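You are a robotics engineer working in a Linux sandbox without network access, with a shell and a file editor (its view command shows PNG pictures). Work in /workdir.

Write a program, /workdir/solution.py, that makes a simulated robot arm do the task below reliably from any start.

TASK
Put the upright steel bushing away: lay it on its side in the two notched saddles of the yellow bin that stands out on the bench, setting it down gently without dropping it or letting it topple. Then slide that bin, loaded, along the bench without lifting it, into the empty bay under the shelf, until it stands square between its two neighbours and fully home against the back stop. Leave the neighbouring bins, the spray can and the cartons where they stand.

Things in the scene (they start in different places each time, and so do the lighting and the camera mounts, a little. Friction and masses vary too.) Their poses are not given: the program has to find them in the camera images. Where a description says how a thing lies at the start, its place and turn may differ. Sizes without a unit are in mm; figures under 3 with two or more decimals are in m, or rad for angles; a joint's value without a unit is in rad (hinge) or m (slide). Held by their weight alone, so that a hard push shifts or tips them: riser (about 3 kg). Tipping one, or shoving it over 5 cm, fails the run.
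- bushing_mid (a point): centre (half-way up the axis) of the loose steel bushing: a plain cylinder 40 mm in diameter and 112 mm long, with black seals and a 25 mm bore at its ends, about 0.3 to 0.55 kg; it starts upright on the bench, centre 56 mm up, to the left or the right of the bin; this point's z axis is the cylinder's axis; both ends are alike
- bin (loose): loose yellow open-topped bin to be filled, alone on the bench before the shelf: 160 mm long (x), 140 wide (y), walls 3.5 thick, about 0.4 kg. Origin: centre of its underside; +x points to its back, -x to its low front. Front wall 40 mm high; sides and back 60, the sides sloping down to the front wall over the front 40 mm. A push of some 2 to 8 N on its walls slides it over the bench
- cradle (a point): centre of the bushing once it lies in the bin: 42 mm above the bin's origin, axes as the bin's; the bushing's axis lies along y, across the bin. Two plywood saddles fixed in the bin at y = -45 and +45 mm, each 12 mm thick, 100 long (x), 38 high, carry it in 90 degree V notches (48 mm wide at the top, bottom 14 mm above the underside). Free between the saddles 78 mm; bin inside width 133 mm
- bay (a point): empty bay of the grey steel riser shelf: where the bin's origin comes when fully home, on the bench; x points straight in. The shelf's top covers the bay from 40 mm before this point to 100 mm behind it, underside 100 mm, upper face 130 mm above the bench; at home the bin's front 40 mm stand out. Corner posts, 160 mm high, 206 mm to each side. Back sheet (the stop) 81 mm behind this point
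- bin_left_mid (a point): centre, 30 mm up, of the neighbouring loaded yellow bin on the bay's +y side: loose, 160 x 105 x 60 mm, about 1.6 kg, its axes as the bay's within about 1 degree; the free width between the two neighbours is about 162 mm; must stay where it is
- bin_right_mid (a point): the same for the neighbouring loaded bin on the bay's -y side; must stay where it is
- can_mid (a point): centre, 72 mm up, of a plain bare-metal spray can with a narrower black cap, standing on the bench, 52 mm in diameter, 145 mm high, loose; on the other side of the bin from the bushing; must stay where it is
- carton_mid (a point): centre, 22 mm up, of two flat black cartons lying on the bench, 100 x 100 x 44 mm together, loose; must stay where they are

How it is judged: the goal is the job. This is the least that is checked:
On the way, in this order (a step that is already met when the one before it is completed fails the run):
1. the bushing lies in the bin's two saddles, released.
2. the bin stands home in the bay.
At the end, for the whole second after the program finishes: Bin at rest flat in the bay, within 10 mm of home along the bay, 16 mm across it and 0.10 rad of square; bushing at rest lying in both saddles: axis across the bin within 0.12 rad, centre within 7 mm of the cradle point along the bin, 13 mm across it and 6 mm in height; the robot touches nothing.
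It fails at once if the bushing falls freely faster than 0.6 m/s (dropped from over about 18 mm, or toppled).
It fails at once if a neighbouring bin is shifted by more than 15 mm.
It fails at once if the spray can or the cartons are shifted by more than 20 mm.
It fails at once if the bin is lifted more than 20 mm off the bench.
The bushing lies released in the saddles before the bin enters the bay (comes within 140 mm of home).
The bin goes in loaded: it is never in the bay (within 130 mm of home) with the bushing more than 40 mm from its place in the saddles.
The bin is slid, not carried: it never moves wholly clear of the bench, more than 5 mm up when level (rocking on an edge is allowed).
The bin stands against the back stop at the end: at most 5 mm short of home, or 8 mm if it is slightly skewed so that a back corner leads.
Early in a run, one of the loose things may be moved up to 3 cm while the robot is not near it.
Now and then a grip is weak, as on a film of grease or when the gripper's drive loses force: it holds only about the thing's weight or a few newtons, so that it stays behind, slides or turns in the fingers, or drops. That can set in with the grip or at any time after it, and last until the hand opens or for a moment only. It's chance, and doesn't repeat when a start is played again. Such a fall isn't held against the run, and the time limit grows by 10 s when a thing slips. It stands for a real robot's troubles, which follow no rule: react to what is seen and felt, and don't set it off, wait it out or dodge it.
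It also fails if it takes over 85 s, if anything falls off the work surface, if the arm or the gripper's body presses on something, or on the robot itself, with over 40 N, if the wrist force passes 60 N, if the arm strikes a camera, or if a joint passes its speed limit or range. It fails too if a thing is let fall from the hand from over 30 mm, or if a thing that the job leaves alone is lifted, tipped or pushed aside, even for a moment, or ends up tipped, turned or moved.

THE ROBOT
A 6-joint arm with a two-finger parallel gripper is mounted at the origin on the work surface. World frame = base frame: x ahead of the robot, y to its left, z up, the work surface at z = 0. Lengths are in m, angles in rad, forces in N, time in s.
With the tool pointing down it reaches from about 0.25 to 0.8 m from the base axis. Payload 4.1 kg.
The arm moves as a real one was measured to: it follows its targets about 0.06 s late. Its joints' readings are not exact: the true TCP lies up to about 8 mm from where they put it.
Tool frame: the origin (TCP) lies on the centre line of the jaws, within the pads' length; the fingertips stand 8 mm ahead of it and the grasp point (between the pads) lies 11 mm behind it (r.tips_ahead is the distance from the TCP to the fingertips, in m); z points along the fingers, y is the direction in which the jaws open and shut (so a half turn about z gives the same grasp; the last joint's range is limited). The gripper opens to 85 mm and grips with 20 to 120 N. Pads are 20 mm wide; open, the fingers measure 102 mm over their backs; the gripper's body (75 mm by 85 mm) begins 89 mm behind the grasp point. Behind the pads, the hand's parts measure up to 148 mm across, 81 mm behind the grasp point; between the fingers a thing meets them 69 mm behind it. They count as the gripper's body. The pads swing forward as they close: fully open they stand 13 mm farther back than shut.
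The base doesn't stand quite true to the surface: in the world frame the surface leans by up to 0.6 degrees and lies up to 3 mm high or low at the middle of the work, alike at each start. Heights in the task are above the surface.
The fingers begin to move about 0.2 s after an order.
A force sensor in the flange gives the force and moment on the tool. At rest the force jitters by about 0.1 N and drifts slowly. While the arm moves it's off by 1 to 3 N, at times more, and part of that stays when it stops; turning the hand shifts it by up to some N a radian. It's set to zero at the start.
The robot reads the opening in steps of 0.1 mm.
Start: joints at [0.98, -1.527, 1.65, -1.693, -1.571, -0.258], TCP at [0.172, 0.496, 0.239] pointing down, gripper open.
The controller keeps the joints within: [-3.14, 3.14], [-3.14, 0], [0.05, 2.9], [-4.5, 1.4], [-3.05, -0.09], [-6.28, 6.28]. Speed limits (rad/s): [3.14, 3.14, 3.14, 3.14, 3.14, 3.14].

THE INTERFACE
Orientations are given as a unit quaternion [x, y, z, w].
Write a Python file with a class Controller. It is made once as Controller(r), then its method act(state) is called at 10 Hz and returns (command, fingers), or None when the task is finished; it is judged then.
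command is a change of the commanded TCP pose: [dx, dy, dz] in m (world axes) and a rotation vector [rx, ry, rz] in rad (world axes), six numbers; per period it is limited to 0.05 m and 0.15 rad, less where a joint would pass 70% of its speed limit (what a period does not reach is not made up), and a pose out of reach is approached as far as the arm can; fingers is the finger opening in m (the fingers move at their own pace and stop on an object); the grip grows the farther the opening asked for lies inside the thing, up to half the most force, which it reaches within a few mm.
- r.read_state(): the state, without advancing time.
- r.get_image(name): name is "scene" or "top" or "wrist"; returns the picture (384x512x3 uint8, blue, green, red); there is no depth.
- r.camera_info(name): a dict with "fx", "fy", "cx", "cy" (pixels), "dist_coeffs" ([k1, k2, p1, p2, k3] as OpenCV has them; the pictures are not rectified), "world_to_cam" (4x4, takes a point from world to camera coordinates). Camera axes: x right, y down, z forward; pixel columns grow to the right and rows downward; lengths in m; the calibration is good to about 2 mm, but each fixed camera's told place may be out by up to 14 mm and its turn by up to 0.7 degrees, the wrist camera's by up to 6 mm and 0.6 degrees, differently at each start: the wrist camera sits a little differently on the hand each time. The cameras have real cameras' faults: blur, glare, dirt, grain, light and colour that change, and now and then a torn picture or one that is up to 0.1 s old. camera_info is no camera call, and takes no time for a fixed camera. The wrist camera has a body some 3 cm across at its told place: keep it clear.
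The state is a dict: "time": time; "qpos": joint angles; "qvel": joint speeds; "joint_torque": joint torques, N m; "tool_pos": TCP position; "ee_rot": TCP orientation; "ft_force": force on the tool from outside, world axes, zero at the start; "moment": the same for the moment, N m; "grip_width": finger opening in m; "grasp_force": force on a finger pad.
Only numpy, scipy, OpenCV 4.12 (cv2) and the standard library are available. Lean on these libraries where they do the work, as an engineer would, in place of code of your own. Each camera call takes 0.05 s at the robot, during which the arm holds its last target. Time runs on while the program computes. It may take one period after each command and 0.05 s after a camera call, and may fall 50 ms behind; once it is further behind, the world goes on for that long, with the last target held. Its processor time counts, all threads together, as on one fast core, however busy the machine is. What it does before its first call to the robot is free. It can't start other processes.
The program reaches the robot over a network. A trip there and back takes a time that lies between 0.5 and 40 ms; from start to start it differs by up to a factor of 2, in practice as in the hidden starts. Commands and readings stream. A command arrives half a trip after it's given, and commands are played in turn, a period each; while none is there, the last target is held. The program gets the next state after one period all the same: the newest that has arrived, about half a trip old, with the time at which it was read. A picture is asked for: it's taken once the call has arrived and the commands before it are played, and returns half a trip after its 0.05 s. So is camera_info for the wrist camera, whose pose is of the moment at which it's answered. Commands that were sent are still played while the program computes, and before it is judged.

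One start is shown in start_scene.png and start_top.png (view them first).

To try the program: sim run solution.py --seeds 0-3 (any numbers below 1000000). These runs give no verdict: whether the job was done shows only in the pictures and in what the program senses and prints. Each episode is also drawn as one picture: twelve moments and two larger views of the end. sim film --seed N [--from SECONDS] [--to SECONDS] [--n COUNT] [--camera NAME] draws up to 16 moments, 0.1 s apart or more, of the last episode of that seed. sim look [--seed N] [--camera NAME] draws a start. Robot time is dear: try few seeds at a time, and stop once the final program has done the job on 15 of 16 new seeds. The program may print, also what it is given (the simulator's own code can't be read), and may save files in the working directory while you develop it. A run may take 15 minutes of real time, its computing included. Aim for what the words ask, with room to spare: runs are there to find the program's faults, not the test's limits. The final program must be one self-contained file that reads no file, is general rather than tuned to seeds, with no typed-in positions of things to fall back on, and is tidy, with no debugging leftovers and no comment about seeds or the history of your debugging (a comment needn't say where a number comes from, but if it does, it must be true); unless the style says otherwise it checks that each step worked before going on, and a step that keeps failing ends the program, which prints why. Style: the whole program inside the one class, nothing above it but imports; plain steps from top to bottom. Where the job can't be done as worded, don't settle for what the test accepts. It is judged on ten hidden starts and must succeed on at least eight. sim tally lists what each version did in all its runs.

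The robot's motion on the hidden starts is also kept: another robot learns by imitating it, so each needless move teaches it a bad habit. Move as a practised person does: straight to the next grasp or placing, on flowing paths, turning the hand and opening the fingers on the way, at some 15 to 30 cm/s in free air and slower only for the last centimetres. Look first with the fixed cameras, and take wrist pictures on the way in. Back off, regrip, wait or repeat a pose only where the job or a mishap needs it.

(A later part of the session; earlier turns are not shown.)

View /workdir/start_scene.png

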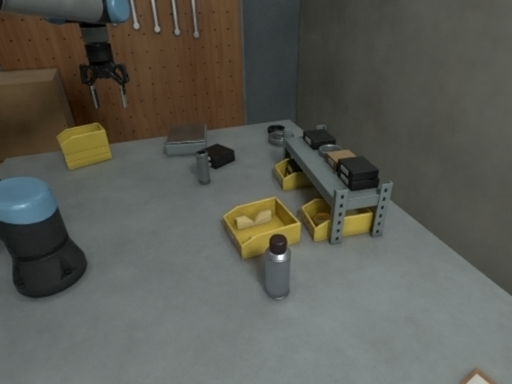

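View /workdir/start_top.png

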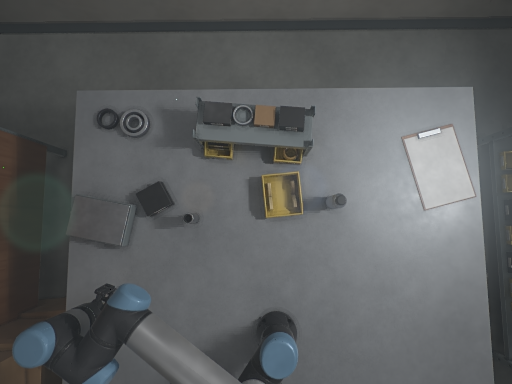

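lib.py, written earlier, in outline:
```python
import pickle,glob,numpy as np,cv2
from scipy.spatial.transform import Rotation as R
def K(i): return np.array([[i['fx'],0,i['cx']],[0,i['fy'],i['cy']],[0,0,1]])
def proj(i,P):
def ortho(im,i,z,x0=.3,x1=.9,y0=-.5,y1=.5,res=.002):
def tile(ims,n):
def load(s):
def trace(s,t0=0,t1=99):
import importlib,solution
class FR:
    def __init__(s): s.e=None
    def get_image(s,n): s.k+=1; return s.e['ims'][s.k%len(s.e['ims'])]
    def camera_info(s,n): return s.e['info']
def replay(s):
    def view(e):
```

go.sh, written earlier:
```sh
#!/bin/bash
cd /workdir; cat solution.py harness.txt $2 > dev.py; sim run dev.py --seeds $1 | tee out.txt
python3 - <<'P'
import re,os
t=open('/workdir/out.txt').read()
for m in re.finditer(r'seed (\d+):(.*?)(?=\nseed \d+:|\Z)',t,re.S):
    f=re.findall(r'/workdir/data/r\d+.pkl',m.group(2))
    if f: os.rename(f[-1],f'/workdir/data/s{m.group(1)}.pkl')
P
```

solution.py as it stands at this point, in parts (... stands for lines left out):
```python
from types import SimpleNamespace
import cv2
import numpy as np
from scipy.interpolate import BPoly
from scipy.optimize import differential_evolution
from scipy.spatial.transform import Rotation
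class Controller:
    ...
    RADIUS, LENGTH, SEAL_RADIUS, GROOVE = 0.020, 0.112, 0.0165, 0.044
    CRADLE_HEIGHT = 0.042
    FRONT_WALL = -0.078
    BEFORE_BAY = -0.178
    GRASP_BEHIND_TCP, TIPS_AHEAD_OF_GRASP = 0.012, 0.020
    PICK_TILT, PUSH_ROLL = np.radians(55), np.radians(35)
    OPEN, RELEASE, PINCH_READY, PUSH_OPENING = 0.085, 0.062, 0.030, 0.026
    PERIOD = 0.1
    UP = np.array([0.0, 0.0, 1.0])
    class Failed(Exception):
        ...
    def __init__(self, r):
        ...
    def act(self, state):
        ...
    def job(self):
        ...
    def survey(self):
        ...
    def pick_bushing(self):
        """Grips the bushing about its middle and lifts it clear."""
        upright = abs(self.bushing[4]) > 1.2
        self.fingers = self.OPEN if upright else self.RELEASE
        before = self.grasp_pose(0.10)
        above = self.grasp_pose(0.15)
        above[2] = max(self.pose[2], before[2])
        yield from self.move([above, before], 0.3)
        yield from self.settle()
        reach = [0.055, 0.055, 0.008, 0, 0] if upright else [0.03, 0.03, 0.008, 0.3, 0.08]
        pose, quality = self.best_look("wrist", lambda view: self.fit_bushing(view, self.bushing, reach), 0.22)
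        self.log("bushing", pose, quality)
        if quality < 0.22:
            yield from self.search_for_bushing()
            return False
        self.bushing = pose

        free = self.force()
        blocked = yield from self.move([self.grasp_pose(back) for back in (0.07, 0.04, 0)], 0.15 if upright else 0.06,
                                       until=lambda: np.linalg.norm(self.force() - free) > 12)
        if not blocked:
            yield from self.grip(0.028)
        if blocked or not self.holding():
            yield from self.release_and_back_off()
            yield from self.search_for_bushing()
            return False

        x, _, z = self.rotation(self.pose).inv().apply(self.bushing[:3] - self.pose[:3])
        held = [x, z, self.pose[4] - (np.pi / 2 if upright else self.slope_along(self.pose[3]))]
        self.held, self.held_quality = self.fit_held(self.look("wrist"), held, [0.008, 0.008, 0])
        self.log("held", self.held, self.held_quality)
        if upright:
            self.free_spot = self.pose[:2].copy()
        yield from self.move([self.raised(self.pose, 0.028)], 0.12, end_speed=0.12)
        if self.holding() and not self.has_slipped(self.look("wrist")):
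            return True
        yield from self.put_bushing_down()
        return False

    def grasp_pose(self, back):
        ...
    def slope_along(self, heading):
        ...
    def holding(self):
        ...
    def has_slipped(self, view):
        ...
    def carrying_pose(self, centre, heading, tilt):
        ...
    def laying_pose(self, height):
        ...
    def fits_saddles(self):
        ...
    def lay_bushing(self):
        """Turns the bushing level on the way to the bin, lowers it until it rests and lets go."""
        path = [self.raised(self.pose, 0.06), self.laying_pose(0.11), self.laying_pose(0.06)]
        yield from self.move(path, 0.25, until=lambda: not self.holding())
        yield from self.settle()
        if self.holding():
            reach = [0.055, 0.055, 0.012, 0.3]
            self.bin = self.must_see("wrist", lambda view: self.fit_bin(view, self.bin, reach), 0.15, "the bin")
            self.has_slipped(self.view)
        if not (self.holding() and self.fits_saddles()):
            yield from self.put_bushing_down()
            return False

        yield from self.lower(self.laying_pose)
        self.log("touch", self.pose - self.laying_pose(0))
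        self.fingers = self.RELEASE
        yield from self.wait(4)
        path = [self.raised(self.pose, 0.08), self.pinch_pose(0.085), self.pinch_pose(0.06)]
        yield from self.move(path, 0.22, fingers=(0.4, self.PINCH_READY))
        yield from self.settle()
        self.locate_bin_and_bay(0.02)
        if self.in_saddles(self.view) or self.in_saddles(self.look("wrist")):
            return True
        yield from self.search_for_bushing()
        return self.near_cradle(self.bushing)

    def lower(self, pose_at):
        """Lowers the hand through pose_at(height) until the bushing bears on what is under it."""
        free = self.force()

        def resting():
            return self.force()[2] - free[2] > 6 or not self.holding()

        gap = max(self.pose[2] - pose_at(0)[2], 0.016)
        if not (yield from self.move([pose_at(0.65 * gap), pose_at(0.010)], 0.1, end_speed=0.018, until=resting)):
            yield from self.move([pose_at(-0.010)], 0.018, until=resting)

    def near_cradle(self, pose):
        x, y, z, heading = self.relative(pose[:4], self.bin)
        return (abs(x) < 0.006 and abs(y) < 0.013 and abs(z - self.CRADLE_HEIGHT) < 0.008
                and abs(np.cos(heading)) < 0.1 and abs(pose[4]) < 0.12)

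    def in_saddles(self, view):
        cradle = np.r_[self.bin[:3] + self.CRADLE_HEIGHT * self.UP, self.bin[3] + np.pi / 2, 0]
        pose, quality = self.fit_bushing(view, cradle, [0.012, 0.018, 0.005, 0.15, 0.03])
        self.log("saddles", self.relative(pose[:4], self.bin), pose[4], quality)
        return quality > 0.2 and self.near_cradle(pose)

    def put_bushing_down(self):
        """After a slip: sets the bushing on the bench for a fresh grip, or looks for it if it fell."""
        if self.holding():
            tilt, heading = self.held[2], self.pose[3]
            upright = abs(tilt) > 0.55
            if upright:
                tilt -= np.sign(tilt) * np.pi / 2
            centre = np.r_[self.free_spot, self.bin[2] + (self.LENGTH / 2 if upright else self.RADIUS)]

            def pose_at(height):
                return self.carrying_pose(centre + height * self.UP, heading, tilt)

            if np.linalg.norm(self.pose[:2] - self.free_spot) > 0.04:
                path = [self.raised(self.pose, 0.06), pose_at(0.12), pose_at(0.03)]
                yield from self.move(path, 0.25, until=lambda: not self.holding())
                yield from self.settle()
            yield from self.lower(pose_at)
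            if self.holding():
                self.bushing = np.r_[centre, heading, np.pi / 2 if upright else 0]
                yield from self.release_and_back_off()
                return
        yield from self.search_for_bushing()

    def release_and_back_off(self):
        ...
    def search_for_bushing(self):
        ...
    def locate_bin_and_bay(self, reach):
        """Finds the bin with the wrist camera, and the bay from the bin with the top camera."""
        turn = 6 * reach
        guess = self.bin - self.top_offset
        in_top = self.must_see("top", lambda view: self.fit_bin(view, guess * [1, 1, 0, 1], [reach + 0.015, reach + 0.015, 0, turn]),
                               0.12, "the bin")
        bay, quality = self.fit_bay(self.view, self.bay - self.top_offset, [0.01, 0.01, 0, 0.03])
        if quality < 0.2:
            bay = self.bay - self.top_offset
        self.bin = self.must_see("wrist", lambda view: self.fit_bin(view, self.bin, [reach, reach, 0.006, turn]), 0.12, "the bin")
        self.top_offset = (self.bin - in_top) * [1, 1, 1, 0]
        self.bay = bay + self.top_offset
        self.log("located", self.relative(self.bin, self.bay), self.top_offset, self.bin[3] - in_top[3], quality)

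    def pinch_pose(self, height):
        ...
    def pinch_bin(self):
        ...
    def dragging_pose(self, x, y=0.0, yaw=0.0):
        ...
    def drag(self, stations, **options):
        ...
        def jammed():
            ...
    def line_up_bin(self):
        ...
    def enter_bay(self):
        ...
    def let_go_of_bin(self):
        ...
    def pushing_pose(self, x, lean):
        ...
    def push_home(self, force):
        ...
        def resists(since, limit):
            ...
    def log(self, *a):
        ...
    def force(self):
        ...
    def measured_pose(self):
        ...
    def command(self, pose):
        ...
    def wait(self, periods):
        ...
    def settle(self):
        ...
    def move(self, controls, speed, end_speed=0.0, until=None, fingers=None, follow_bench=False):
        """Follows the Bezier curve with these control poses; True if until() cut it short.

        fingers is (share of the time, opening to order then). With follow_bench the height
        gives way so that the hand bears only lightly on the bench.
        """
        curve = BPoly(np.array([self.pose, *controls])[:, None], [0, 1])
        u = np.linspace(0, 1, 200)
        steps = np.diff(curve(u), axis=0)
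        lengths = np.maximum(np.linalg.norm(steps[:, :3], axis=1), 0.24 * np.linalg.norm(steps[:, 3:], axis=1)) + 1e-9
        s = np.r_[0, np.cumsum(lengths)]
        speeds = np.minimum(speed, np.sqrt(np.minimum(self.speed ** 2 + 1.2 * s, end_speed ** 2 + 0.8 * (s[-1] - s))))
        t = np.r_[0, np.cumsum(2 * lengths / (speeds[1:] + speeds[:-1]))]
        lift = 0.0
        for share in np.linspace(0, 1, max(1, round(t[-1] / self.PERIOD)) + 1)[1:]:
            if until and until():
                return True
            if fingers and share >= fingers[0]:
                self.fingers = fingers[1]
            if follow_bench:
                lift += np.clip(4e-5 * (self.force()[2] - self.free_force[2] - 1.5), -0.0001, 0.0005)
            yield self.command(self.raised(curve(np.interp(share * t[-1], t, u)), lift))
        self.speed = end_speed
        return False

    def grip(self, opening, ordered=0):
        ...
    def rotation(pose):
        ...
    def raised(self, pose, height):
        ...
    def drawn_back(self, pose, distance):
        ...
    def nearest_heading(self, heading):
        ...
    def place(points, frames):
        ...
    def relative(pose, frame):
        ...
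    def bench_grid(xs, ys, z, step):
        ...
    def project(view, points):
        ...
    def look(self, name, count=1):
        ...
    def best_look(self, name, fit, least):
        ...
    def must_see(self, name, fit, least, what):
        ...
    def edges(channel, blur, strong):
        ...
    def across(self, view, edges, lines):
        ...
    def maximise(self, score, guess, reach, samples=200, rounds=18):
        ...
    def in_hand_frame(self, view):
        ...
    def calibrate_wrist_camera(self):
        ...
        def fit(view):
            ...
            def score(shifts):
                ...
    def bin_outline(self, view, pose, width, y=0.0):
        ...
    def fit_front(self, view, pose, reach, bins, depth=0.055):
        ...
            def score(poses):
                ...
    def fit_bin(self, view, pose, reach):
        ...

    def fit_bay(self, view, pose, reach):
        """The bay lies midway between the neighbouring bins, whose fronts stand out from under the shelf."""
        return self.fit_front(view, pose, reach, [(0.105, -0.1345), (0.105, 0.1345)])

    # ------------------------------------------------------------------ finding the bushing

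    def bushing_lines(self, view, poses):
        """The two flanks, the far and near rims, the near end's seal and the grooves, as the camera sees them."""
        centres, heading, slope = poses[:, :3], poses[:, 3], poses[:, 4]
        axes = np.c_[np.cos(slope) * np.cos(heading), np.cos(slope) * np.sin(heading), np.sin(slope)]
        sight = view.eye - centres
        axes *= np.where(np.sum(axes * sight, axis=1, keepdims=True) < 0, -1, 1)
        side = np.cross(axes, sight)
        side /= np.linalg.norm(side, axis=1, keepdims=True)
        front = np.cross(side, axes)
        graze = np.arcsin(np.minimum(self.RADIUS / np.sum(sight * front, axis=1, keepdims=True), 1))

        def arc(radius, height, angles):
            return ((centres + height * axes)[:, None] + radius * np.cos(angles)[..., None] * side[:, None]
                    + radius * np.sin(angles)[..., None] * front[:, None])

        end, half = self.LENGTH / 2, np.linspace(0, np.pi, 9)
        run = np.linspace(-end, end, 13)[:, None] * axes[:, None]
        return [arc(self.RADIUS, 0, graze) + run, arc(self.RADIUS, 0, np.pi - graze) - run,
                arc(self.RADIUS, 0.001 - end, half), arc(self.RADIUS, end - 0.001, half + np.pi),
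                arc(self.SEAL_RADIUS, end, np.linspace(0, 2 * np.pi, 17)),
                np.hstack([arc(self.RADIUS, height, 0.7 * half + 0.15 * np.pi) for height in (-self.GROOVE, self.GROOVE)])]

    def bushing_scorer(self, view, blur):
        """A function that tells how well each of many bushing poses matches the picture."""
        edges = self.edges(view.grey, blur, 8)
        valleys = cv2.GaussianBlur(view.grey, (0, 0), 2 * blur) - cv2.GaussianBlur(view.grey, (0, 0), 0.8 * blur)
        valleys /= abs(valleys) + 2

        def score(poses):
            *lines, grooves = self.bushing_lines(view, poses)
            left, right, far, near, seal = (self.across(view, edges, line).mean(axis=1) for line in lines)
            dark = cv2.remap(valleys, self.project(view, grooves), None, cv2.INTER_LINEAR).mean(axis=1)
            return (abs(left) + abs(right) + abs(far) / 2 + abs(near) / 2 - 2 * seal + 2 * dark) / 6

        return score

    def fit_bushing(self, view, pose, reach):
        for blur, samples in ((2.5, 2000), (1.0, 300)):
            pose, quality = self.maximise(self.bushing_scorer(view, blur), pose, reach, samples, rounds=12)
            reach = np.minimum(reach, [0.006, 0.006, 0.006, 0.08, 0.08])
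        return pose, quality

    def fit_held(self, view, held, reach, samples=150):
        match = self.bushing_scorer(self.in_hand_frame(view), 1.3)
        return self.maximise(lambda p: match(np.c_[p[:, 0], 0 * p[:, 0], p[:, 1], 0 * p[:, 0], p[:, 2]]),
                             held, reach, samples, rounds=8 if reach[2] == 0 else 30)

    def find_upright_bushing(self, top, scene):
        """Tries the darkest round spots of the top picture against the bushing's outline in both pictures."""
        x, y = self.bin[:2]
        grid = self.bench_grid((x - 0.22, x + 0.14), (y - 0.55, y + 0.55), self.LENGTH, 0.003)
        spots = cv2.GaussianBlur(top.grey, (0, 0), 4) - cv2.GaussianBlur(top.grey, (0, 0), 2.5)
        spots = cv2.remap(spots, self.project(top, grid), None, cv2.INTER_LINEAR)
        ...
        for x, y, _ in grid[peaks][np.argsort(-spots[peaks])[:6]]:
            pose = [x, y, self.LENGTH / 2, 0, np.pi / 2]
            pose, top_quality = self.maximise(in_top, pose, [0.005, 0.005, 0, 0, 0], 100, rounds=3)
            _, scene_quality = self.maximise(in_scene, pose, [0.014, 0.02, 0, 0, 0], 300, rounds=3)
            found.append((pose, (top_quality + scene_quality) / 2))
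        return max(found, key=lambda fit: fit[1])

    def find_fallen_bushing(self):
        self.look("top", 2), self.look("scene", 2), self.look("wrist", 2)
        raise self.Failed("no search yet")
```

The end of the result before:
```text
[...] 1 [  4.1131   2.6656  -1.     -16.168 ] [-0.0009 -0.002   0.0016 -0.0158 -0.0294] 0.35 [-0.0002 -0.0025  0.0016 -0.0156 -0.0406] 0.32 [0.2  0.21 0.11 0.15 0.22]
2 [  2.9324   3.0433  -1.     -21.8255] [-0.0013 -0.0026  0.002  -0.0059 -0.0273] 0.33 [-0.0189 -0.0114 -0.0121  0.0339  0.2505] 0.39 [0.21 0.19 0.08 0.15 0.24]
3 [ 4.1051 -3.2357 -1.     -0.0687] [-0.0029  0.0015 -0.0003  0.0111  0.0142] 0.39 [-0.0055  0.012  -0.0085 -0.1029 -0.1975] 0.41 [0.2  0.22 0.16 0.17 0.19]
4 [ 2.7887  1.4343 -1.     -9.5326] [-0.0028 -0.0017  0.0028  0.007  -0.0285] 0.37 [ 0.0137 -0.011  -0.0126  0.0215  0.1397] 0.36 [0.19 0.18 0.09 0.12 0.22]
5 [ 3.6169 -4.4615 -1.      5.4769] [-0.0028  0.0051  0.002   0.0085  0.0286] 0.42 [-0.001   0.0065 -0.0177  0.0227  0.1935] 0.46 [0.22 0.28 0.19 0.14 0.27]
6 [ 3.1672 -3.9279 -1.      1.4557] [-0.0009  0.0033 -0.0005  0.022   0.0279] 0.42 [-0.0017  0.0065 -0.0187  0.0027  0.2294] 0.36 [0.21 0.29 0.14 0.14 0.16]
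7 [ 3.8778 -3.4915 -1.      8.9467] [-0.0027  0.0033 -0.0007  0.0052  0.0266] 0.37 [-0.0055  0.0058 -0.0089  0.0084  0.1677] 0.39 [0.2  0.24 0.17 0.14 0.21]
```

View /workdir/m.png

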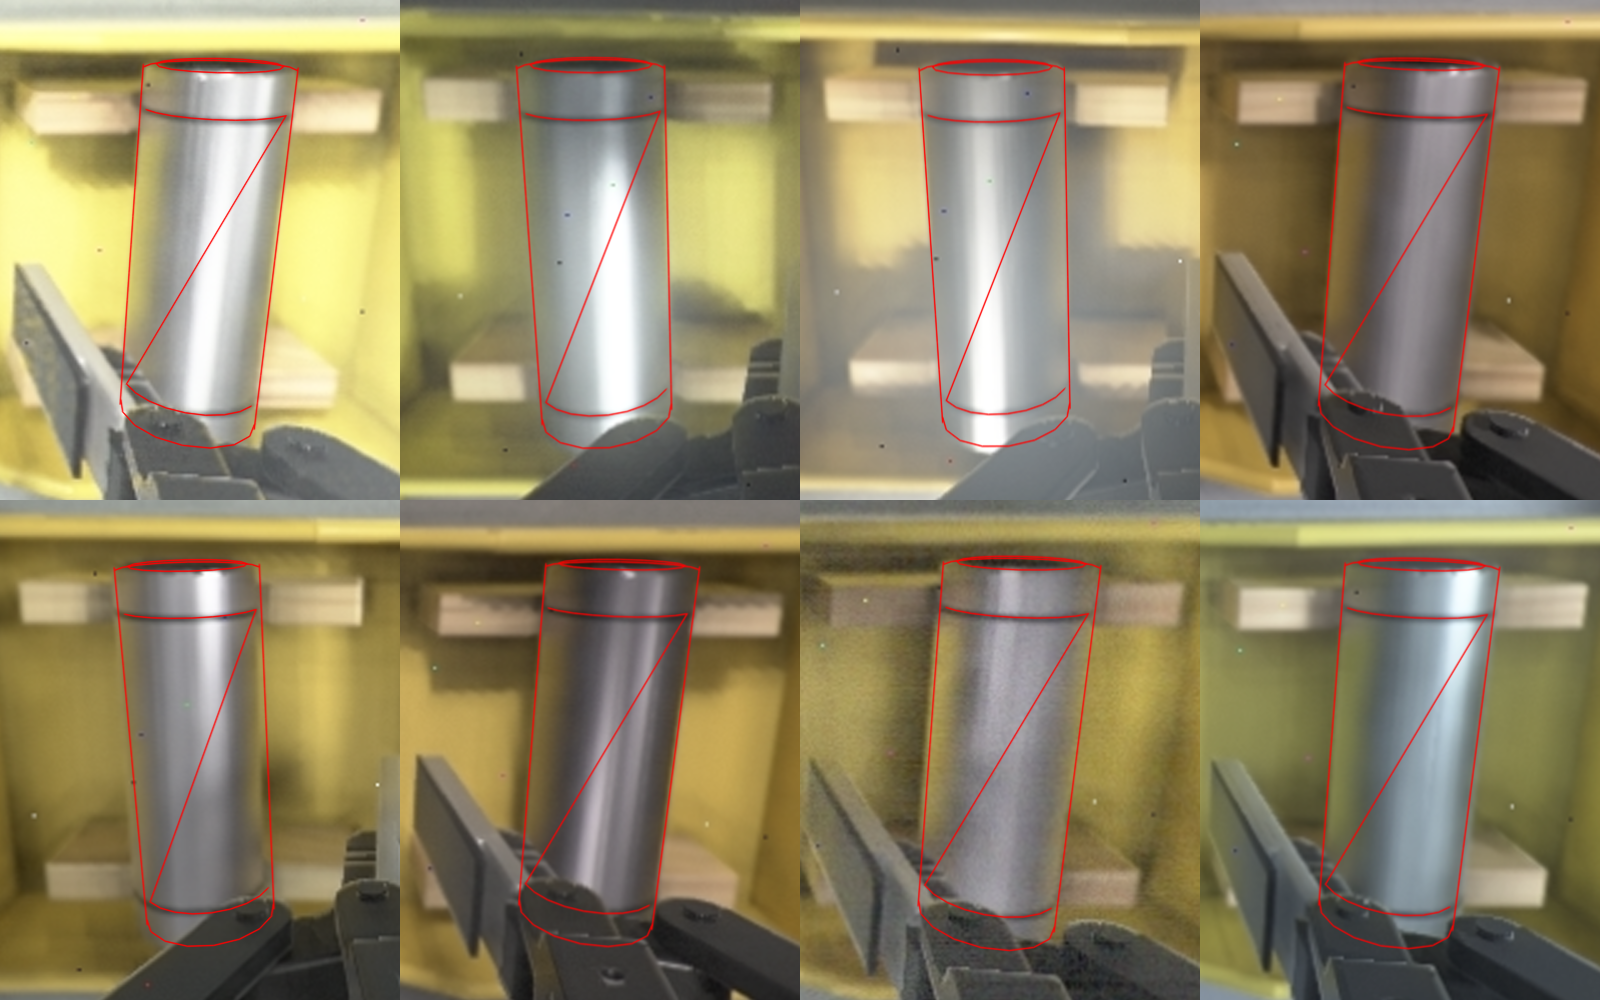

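```bash
cd /workdir; cat > ed.py <<'E'
s=open('/workdir/solution.py').read()
def rep(a,b):
    global s
    assert s.count(a)==1,(s.count(a),a)
    s=s.replace(a,b)
def between(a,b,new):
    global s
    i=s.index(a);j=s.index(b,i);s=s[:i]+new+s[j:]
def save(): open('/workdir/solution.py','w').write(s)
E
python3 - <<'E'
from ed import *
between("    def lower(self","    def put_bushing_down",'''    def lower(self, pose_at):
        """Lowers the hand through pose_at(height) until the bushing bears on what is under it."""
        def bears(limit):
            free = self.force()[2]
            return lambda: self.force()[2] - free > limit or not self.holding()

        gap = self.pose[2] - pose_at(0)[2]
        resting = gap > 0.012 and (yield from self.move([pose_at(0.65 * gap), pose_at(0.008)], 0.1,
                                                        end_speed=0.012, until=bears(6)))
        resting = resting or (yield from self.move([pose_at(-0.008)], 0.012, until=bears(3)))
        if resting:
            yield self.command(self.raised(self.pose, self.measured_pose()[2] - self.pose[2]))

    def in_saddles(self, view):
        """Whether the picture shows the bushing in the notches, where it can only be off along its axis."""
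        match = self.bushing_scorer(view, 1.2)

        def score(offsets):
            centres = self.place(offsets[:, :3], self.bin)[0] + self.CRADLE_HEIGHT * self.UP
            return match(np.c_[centres, self.bin[3] + np.pi / 2 + offsets[:, 3], offsets[:, 4]])

        offset, quality = self.maximise(score, np.zeros(5), [0.003, 0.012, 0.003, 0.03, 0.03], 300, rounds=8)
        self.log("saddles", offset, quality)
        return quality > 0.25

''')
rep("""        return self.near_cradle(self.bushing)
""","""        return False
""")
rep("[reach, reach, 0.006, turn]","[reach, reach, 0, turn]")
rep("""        if upright:
            self.free_spot = self.pose[:2].copy()
""","""        if upright:
            self.free_spot = self.bushing[:2]
""")
rep("""        self.bushing = pose

""","""        self.bushing = pose
        if upright:
            self.bin[2] = pose[2] - self.LENGTH / 2

""")
rep("[0.055, 0.055, 0.012, 0.3]","[0.055, 0.055, 0.008, 0.3]")
rep("0.24 * np.linalg","0.26 * np.linalg")
save()
E
cat > inj1.txt <<'E'

_B2=Controller
class Controller(_B2):
    def act(s,st):
        out=super().act(st)
        if not hasattr(s,'u'):
            s.u=np.random.default_rng(int(abs(s.bushing[0])*1e3)).uniform(0.75,-0.6); s.n=0; print('inject at tilt',s.u)
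        if out is not None and hasattr(s,'held') and s.pose[4]<s.u and s.n<5:
            s.n+=1; return out[0],0.047
        return out
E
./go.sh 8-11 inj1.txt | grep -v "^    /work"
```

```text
seed 8: stopped at 0.30 s: the program stopped with an error, or used up its computing time (0.3 s)
  peaks (forces smoothed over 0.04 s; joint_speed as a share of its limit): {'wrist_N': 0.03, 'joint_speed': 0.0}
  printed:
    Traceback (most recent call last):
      File "/workdir/dev.py", line 717, in act
        s.u=np.random.default_rng(int(abs(s.bushing[0])*1e3)).uniform(0.75,-0.6); s.n=0; print('inject at tilt',s.u)
            ~~~~~~~~~~~~~~~~~~~~~~~~~~~~~~~~~~~~~~~~~~~~~~~~~~~~~~~~~^^^^^^^^^^^
      File "numpy/random/_generator.pyx", line 1098, in numpy.random._generator.Generator.uniform
      File "numpy/random/_common.pyx", line 635, in numpy.random._common.cont
      File "numpy/random/_common.pyx", line 433, in numpy.random._common.check_constraint
    ValueError: high - low < 0
    0.0 mount [0.0036 0.0025 0.0006] 0.67
    0.0 survey [ 0.508  -0.0457  0.     -0.029 ] 0.57 [0.725  0.1024 0.     0.0435] 0.54 [ 0.4705 -0.4242  0.056   0.      1.5708] 0.58
seed 9: stopped at 0.30 s: the program stopped with an error, or used up its computing time (0.3 s)
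  peaks (forces smoothed over 0.04 s; joint_speed as a share of its limit): {'wrist_N': 0.03, 'joint_speed': 0.0}
  printed:
    Traceback (most recent call last):
      File "/workdir/dev.py", line 717, in act
        s.u=np.random.default_rng(int(abs(s.bushing[0])*1e3)).uniform(0.75,-0.6); s.n=0; print('inject at tilt',s.u)
            ~~~~~~~~~~~~~~~~~~~~~~~~~~~~~~~~~~~~~~~~~~~~~~~~~~~~~~~~~^^^^^^^^^^^
      File "numpy/random/_generator.pyx", line 1098, in numpy.random._generator.Generator.uniform
      File "numpy/random/_common.pyx", line 635, in numpy.random._common.cont
      File "numpy/random/_common.pyx", line 433, in numpy.random._common.check_constraint
    ValueError: high - low < 0
    0.0 mount [ 0.0017 -0.0023  0.    ] 0.58
    0.0 survey [0.5199 0.0443 0.     0.1357] 0.58 [0.7225 0.0196 0.     0.0414] 0.56 [ 0.5359 -0.342   0.056   0.      1.5708] 0.6
seed 10: stopped at 0.29 s: the program stopped with an error, or used up its computing time (0.29 s)
  peaks (forces smoothed over 0.04 s; joint_speed as a share of its limit): {'wrist_N': 0.03, 'joint_speed': 0.0}
  printed:
    Traceback (most recent call last):
      File "/workdir/dev.py", line 717, in act
        s.u=np.random.default_rng(int(abs(s.bushing[0])*1e3)).uniform(0.75,-0.6); s.n=0; print('inject at tilt',s.u)
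            ~~~~~~~~~~~~~~~~~~~~~~~~~~~~~~~~~~~~~~~~~~~~~~~~~~~~~~~~~^^^^^^^^^^^
      File "numpy/random/_generator.pyx", line 1098, in numpy.random._generator.Generator.uniform
      File "numpy/random/_common.pyx", line 635, in numpy.random._common.cont
      File "numpy/random/_common.pyx", line 433, in numpy.random._common.check_constraint
    ValueError: high - low < 0
    0.0 mount [ 0.0055  0.0043 -0.0045] 0.74
    0.0 survey [0.5124 0.0319 0.     0.2114] 0.63 [ 0.7065 -0.0301  0.     -0.0786] 0.61 [0.3869 0.2298 0.056  0.     1.5708] 0.55
seed 11: stopped at 0.31 s: the program stopped with an error, or used up its computing time (0.31 s)
  peaks (forces smoothed over 0.04 s; joint_speed as a share of its limit): {'wrist_N': 0.03, 'joint_speed': 0.0}
  printed:
    Traceback (most recent call last):
      File "/workdir/dev.py", line 717, in act
        s.u=np.random.default_rng(int(abs(s.bushing[0])*1e3)).uniform(0.75,-0.6); s.n=0; print('inject at tilt',s.u)
            ~~~~~~~~~~~~~~~~~~~~~~~~~~~~~~~~~~~~~~~~~~~~~~~~~~~~~~~~~^^^^^^^^^^^
      File "numpy/random/_generator.pyx", line 1098, in numpy.random._generator.Generator.uniform
      File "numpy/random/_common.pyx", line 635, in numpy.random._common.cont
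      File "numpy/random/_common.pyx", line 433, in numpy.random._common.check_constraint
    ValueError: high - low < 0
    0.0 mount [ 0.0065 -0.0016 -0.0019] 0.69
    0.0 survey [ 0.5016 -0.0261  0.      0.1465] 0.42 [ 0.7182  0.002   0.     -0.0752] 0.42 [0.4595 0.2091 0.056  0.     1.5708] 0.43
4 run
```

```bash
cd /workdir; sed -i 's/uniform(0.75,-0.6)/uniform(-0.6,0.75)/' inj1.txt; ./go.sh 8-11 inj1.txt | grep -v "^    /work"
```

```text
seed 8: ran (11.05 s, 0.16 s of it while the program computed)
  peaks (forces smoothed over 0.04 s; joint_speed as a share of its limit): {'wrist_N': 6.46, 'joint_speed': 0.6}
  printed:
    0.0 mount [0.0036 0.0025 0.0006] 0.67
    0.0 survey [ 0.508  -0.0457  0.     -0.029 ] 0.57 [0.725  0.1024 0.     0.0435] 0.54 [ 0.4705 -0.4242  0.056   0.      1.5708] 0.58
    inject at tilt 0.02271791737817286
    4.4 bushing [ 0.4877 -0.4183  0.0577  0.      1.5708] 0.5
    6.0 held [ 0.0008 -0.0036 -0.6109] 0.38
    6.4 slip? [ 0.0007 -0.0036 -0.6109] 0.39
    Stopped: no search yet
seed 9: ran (10.22 s, 0.15 s of it while the program computed)
  peaks (forces smoothed over 0.04 s; joint_speed as a share of its limit): {'wrist_N': 5.42, 'joint_speed': 0.62}
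  printed:
    0.0 mount [ 0.0017 -0.0023  0.    ] 0.58
    0.0 survey [0.5199 0.0443 0.     0.1357] 0.58 [0.7225 0.0196 0.     0.0414] 0.56 [ 0.5359 -0.342   0.056   0.      1.5708] 0.6
    inject at tilt 0.7278815885100315
    4.2 bushing [ 0.5129 -0.3333  0.0597  0.      1.5708] 0.43
    5.7 held [-0.0001 -0.0009 -0.6109] 0.45
    6.1 slip? [-0.0002 -0.0012 -0.6109] 0.44
    Stopped: no search yet
seed 10: ran (10.22 s, 0.18 s of it while the program computed)
  peaks (forces smoothed over 0.04 s; joint_speed as a share of its limit): {'wrist_N': 7.89, 'joint_speed': 0.66}
  printed:
    0.0 mount [ 0.0055  0.0043 -0.0045] 0.74
    0.0 survey [0.5124 0.0319 0.     0.2114] 0.63 [ 0.7065 -0.0301  0.     -0.0786] 0.61 [0.3869 0.2298 0.056  0.     1.5708] 0.55
    inject at tilt -0.2860349318347365
    2.9 bushing [0.3883 0.2256 0.0582 0.     1.5708] 0.58
    4.5 held [ 0.0012  0.     -0.6109] 0.41
    4.9 slip? [ 0.0007  0.001  -0.6109] 0.43
    Stopped: no search yet
seed 11: ran (9.27 s, 0.17 s of it while the program computed)
  peaks (forces smoothed over 0.04 s; joint_speed as a share of its limit): {'wrist_N': 5.77, 'joint_speed': 0.5}
  printed:
    0.0 mount [ 0.0065 -0.0016 -0.0019] 0.69
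    0.0 survey [ 0.5016 -0.0261  0.      0.1465] 0.42 [ 0.7182  0.002   0.     -0.0752] 0.42 [0.4595 0.2091 0.056  0.     1.5708] 0.43
    inject at tilt 0.5758674893318204
    3.0 bushing [0.4839 0.1882 0.0571 0.     1.5708] 0.49
    4.7 held [ 0.0017 -0.0008 -0.6109] 0.47
    5.0 slip? [ 0.0002  0.002  -0.6109] 0.43
    Stopped: no search yet
seed 8 drawn, picture: /workdir/pics/film_41_8.png
seed 9 drawn, picture: /workdir/pics/film_41_9.png
seed 10 drawn, picture: /workdir/pics/film_41_10.png
seed 11 drawn, picture: /workdir/pics/film_41_11.png
4 run
```

```bash
cd /workdir; for s in 8 9 10 11; do cp data/s$s.pkl data/sd$s.pkl; done; python3 -c "
from lib import *
ims=[]
for s in (8,9,10,11): ims+=[v['ims'][0] for k,v in load(s) if k=='img'][-3:]
cv2.imwrite('m.png',tile(ims,3))"
```

View /workdir/m.png

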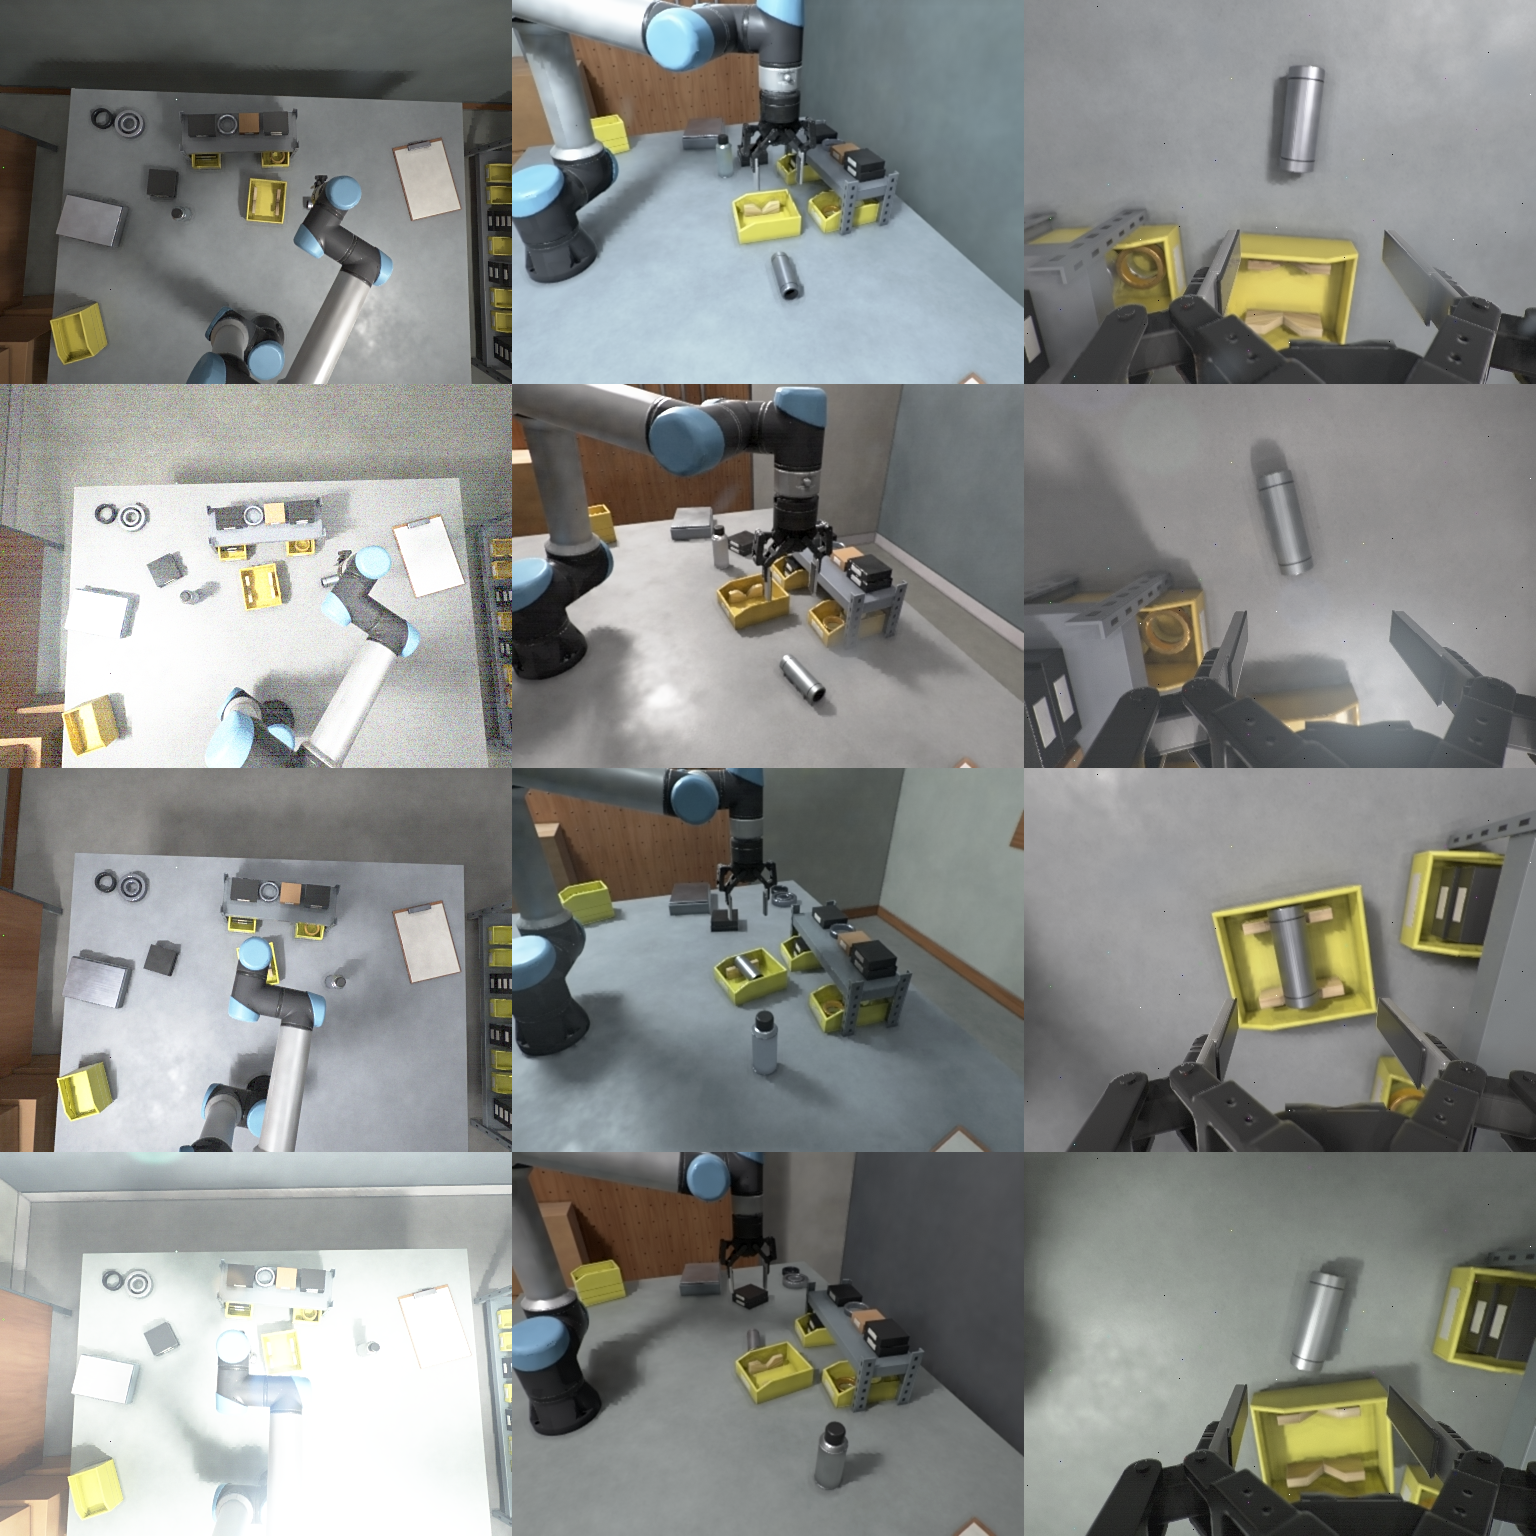

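```bash
cd /workdir; sed -i 's/uniform(-0.6,0.75)/uniform(-0.25,0.12)/' inj1.txt; ./go.sh 12-15 inj1.txt | grep -E "^seed.*:|inject|Stopp"; for s in 12 13 14 15; do cp data/s$s.pkl data/sd$s.pkl; done
python3 - <<'E'
from ed import *
between("    def bushing_lines","    def fit_bushing",'''    def bushing_lines(self, view, poses):
        """The flanks, the far and near rims, the near end's seal and the two grooves, as the camera sees them."""
        centres, heading, slope = poses[:, :3], poses[:, 3], poses[:, 4]
        axes = np.c_[np.cos(slope) * np.cos(heading), np.cos(slope) * np.sin(heading), np.sin(slope)]
        sight = view.eye - centres
        axes *= np.where(np.sum(axes * sight, axis=1, keepdims=True) < 0, -1, 1)
        side = np.cross(axes, sight)
        side /= np.linalg.norm(side, axis=1, keepdims=True)
        front = np.cross(side, axes)
        graze = np.arcsin(np.minimum(self.RADIUS / np.sum(sight * front, axis=1, keepdims=True), 1))

        def arc(radius, height, angles):
            return ((centres + height * axes)[:, None] + radius * np.cos(angles)[..., None] * side[:, None]
                    + radius * np.sin(angles)[..., None] * front[:, None])

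        end, half = self.LENGTH / 2, np.linspace(0, np.pi, 9)
        run = np.linspace(-end, end, 13)[:, None] * axes[:, None]
        end_on = np.sum(axes * sight, axis=1) - end
        return SimpleNamespace(
            end_shows=np.clip(3 * end_on / np.linalg.norm(sight, axis=1), 0, 1),
            flanks=[arc(self.RADIUS, 0, graze) + run, arc(self.RADIUS, 0, np.pi - graze) - run],
            rims=[arc(self.RADIUS, 0.001 - end, half), arc(self.RADIUS, end - 0.001, half * np.where(end_on > 0, -1, 1)[:, None])],
            seal=arc(self.SEAL_RADIUS, end, np.linspace(0, 2 * np.pi, 17)),
            grooves=[arc(self.RADIUS, height, 0.7 * half + 0.15 * np.pi) for height in (-self.GROOVE, self.GROOVE)],
            spine=(centres + self.RADIUS * front)[:, None] + 0.8 * run[:, ::2])

    def bushing_scorer(self, view, blur):
        """A function that tells how well each of many bushing poses matches the picture."""
        edges = self.edges(view.grey, blur, 8)
        thin = cv2.morphologyEx(cv2.GaussianBlur(view.grey, (0, 0), 0.7), cv2.MORPH_BLACKHAT, np.ones((5, 5)))
        thin = blur * (cv2.GaussianBlur(thin, (0, 0), 0.8 * blur) - cv2.GaussianBlur(thin, (0, 0), 3 * blur))
        thin /= abs(thin) + 1.5
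        yellow = np.clip((view.yellow - np.median(view.yellow[::8, ::8]) - 20) / 30, 0, 1)

        def along(channel, lines):
            return cv2.remap(channel, self.project(view, lines), None, cv2.INTER_LINEAR).mean(axis=1)

        def score(poses):
            lines = self.bushing_lines(view, poses)
            left, right, far, near, seal = (self.across(view, edges, line).mean(axis=1)
                                            for line in (*lines.flanks, *lines.rims, lines.seal))
            outline = abs(left) + abs(right) + (abs(far) + abs(near)) / 2
            grooves = sum(along(thin, line) for line in lines.grooves)
            return (outline - 2 * seal * lines.end_shows + 1.5 * grooves - along(yellow, lines.spine)) / (5 + lines.end_shows)

        return score

''')
between("    def find_fallen_bushing","        raise self.Failed(\"no search yet\")",'''    def find_fallen_bushing(self):
        """Tries poses lying and standing on the bench and leaning in the bin, in the wrist and scene pictures."""
        scene, wrist = self.look("scene", 2), self.look("wrist", 2)
        scene.eye += (self.scene_offset + self.top_offset)[:3]
        coarse, fine, in_scene = (self.bushing_scorer(*one) for one in ((wrist, 2.5), (wrist, 1.0), (scene, 0.85)))
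        x, y, bench = *wrist.eye[:2], self.bin[2]
        families = [([x, y, bench + self.RADIUS, 0, 0], [0.2, 0.2, 0, np.pi / 2, 0], 5),
                    ([x, y, bench + self.LENGTH / 2, 0, np.pi / 2], [0.2, 0.2, 0, 0, 0], 1),
                    ([*self.bin[:2], bench + 0.055, 0, 0], [0.1, 0.12, 0.03, np.pi / 2, 0.9], 5)]
        found = []
        for middle, reach, batches in families:
            tries = middle + self.random.uniform(-1, 1, (batches, 10000, 5)) * reach
            tries = np.vstack(tries)[np.argsort(-np.hstack([coarse(batch) for batch in tries]))[:500]]
            near = np.minimum(reach, [0.008, 0.008, 0.02, 0.12, 0.3])
            for _ in range(5):
                if len(tries):
                    pose, quality = self.maximise(fine, tries[0], near, 1000, rounds=12)
                    found.append((pose, quality, self.maximise(in_scene, pose, [0.008, 0.012, 0, 0, 0], 200, rounds=2)[1]))
                    tries = tries[np.linalg.norm((tries - tries[0]) * [1, 1, 0.3, 0.06, 0.015], axis=1) > 0.012]
        self.found = found
        return max(found, key=lambda fit: fit[1] + fit[2] / 2)[:2]
''')
rep('        raise self.Failed("no search yet")\n','')
save()
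E
cat > t7.py <<'E'
from lib import *
import sys,time
ims=[]
for s in sys.argv[1:]:
    c,I,view,L=replay(s);sv=[l for l in L if l[1][0]=='survey'][0][1];c.bin=sv[1].copy();c.bin[2]=.004
    c.top_offset=np.zeros(4);sc=[e for e in I if e['name']=='scene'];v=view(sc[0]);c.scene_offset=c.bin*[1,1,0,1]-c.fit_bin(v,c.bin*[1,1,0,1],[.04,.06,0,.05])[0]
    bb=[l for l in L if l[1][0]=='bushing'][0][1][1];c.top_offset[:2]=0
    W=[e for e in I if e['name']=='wrist'][-1];vw=view(W);vs=view(sc[-1])
    c.look=lambda n,k=1:vw if n=='wrist' else vs
    t=time.process_time();p,q=c.find_fallen_bushing()
    print(s,p,'%.2f %.1fs'%(q,time.process_time()-t),[(round(float(f[1]),2),round(float(f[2]),2),round(float(np.linalg.norm((f[0]-p)[:3]))*1e3)) for f in sorted(c.found,key=lambda f:-f[1]-f[2]/2)[:6]])
    for v,Z in((vw,2.5),(vs,4)):
        l=c.bushing_lines(v,p[None]);ims.append(draw(c,v,l.flanks+l.rims+l.grooves,Z,size=(400,400),ctr=p[:3]))
cv2.imwrite('m.png',tile(ims,4))
E
python3 t7.py d8 d9 d10 d11 d12 d13 d14 d15
```

View /workdir/m.png

```text
seed 12: ran (10.14 s, 0.24 s of it while the program computed)
    inject at tilt -0.18428530712964944
    Stopped: no search yet
seed 13: ran (10.99 s, 0.28 s of it while the program computed)
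    inject at tilt 0.045268212430425114
    Stopped: no search yet
seed 14: ran (10.52 s, 0.19 s of it while the program computed)
    inject at tilt 0.05904899176591588
    Stopped: no search yet
seed 15: ran (9.84 s, 0.17 s of it while the program computed)
    inject at tilt -0.18428530712964944
    Stopped: no search yet
seed 12 drawn, picture: /workdir/pics/film_45_12.png
seed 13 drawn, picture: /workdir/pics/film_45_13.png
seed 14 drawn, picture: /workdir/pics/film_45_14.png
seed 15 drawn, picture: /workdir/pics/film_45_15.png
d8 [ 0.4971 -0.2171  0.024   1.4745  0.    ] 0.58 1.2s [(0.58, 0.62, 0), (0.56, 0.63, 0), (0.44, 0.56, 7), (0.4, 0.4, 11), (0.33, 0.04, 92), (0.31, 0.05, 89)]
d9 [ 0.5331 -0.2658  0.024  -1.3132  0.    ] 0.55 1.1s [(0.55, 0.52, 0), (0.48, 0.51, 0), (0.34, 0.52, 10), (0.3, 0.21, 198), (0.28, 0.07, 143), (0.21, 0.19, 237)]
d10 [ 0.5035  0.0439  0.0505 -1.3665 -0.0812] 0.57 1.1s [(0.57, 0.11, 0), (0.55, 0.1, 4), (0.41, 0.19, 37), (0.39, 0.09, 10), (0.35, 0.14, 13), (0.32, 0.2, 31)]
d11 [0.5103 0.1262 0.024  1.3438 0.    ] 0.48 1.1s [(0.48, 0.17, 0), (0.45, 0.16, 1), (0.44, 0.16, 7), (0.35, 0.14, 10), (0.34, 0.11, 9), (0.26, 0.08, 252)]
d12 [ 0.5648 -0.0589  0.0491 -1.4811  0.4678] 0.52 1.2s [(0.52, -0.03, 0), (0.49, 0.03, 2), (0.47, -0.05, 9), (0.37, -0.01, 9), (0.29, 0.09, 215), (0.29, 0.1, 214)]
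d13 [ 0.5169 -0.045   0.0496  1.4388 -0.5688] 0.52 1.1s [(0.52, 0.32, 0), (0.48, 0.27, 25), (0.45, 0.19, 18), (0.3, 0.24, 28), (0.31, 0.17, 124), (0.3, 0.07, 100)]
d14 [ 0.4565  0.0544  0.0408 -0.8734 -0.3866] 0.43 1.0s [(0.43, 0.22, 0), (0.32, 0.14, 8), (0.32, 0.13, 190), (0.25, 0.25, 259), (0.24, 0.23, 266), (0.27, 0.09, 43)]
d15 [ 0.5178  0.06    0.0481 -1.4815 -0.5619] 0.59 1.0s [(0.59, 0.31, 0), (0.58, 0.3, 12), (0.48, 0.15, 8), (0.33, 0.1, 21), (0.29, 0.03, 201), (0.24, 0.12, 32)]
```

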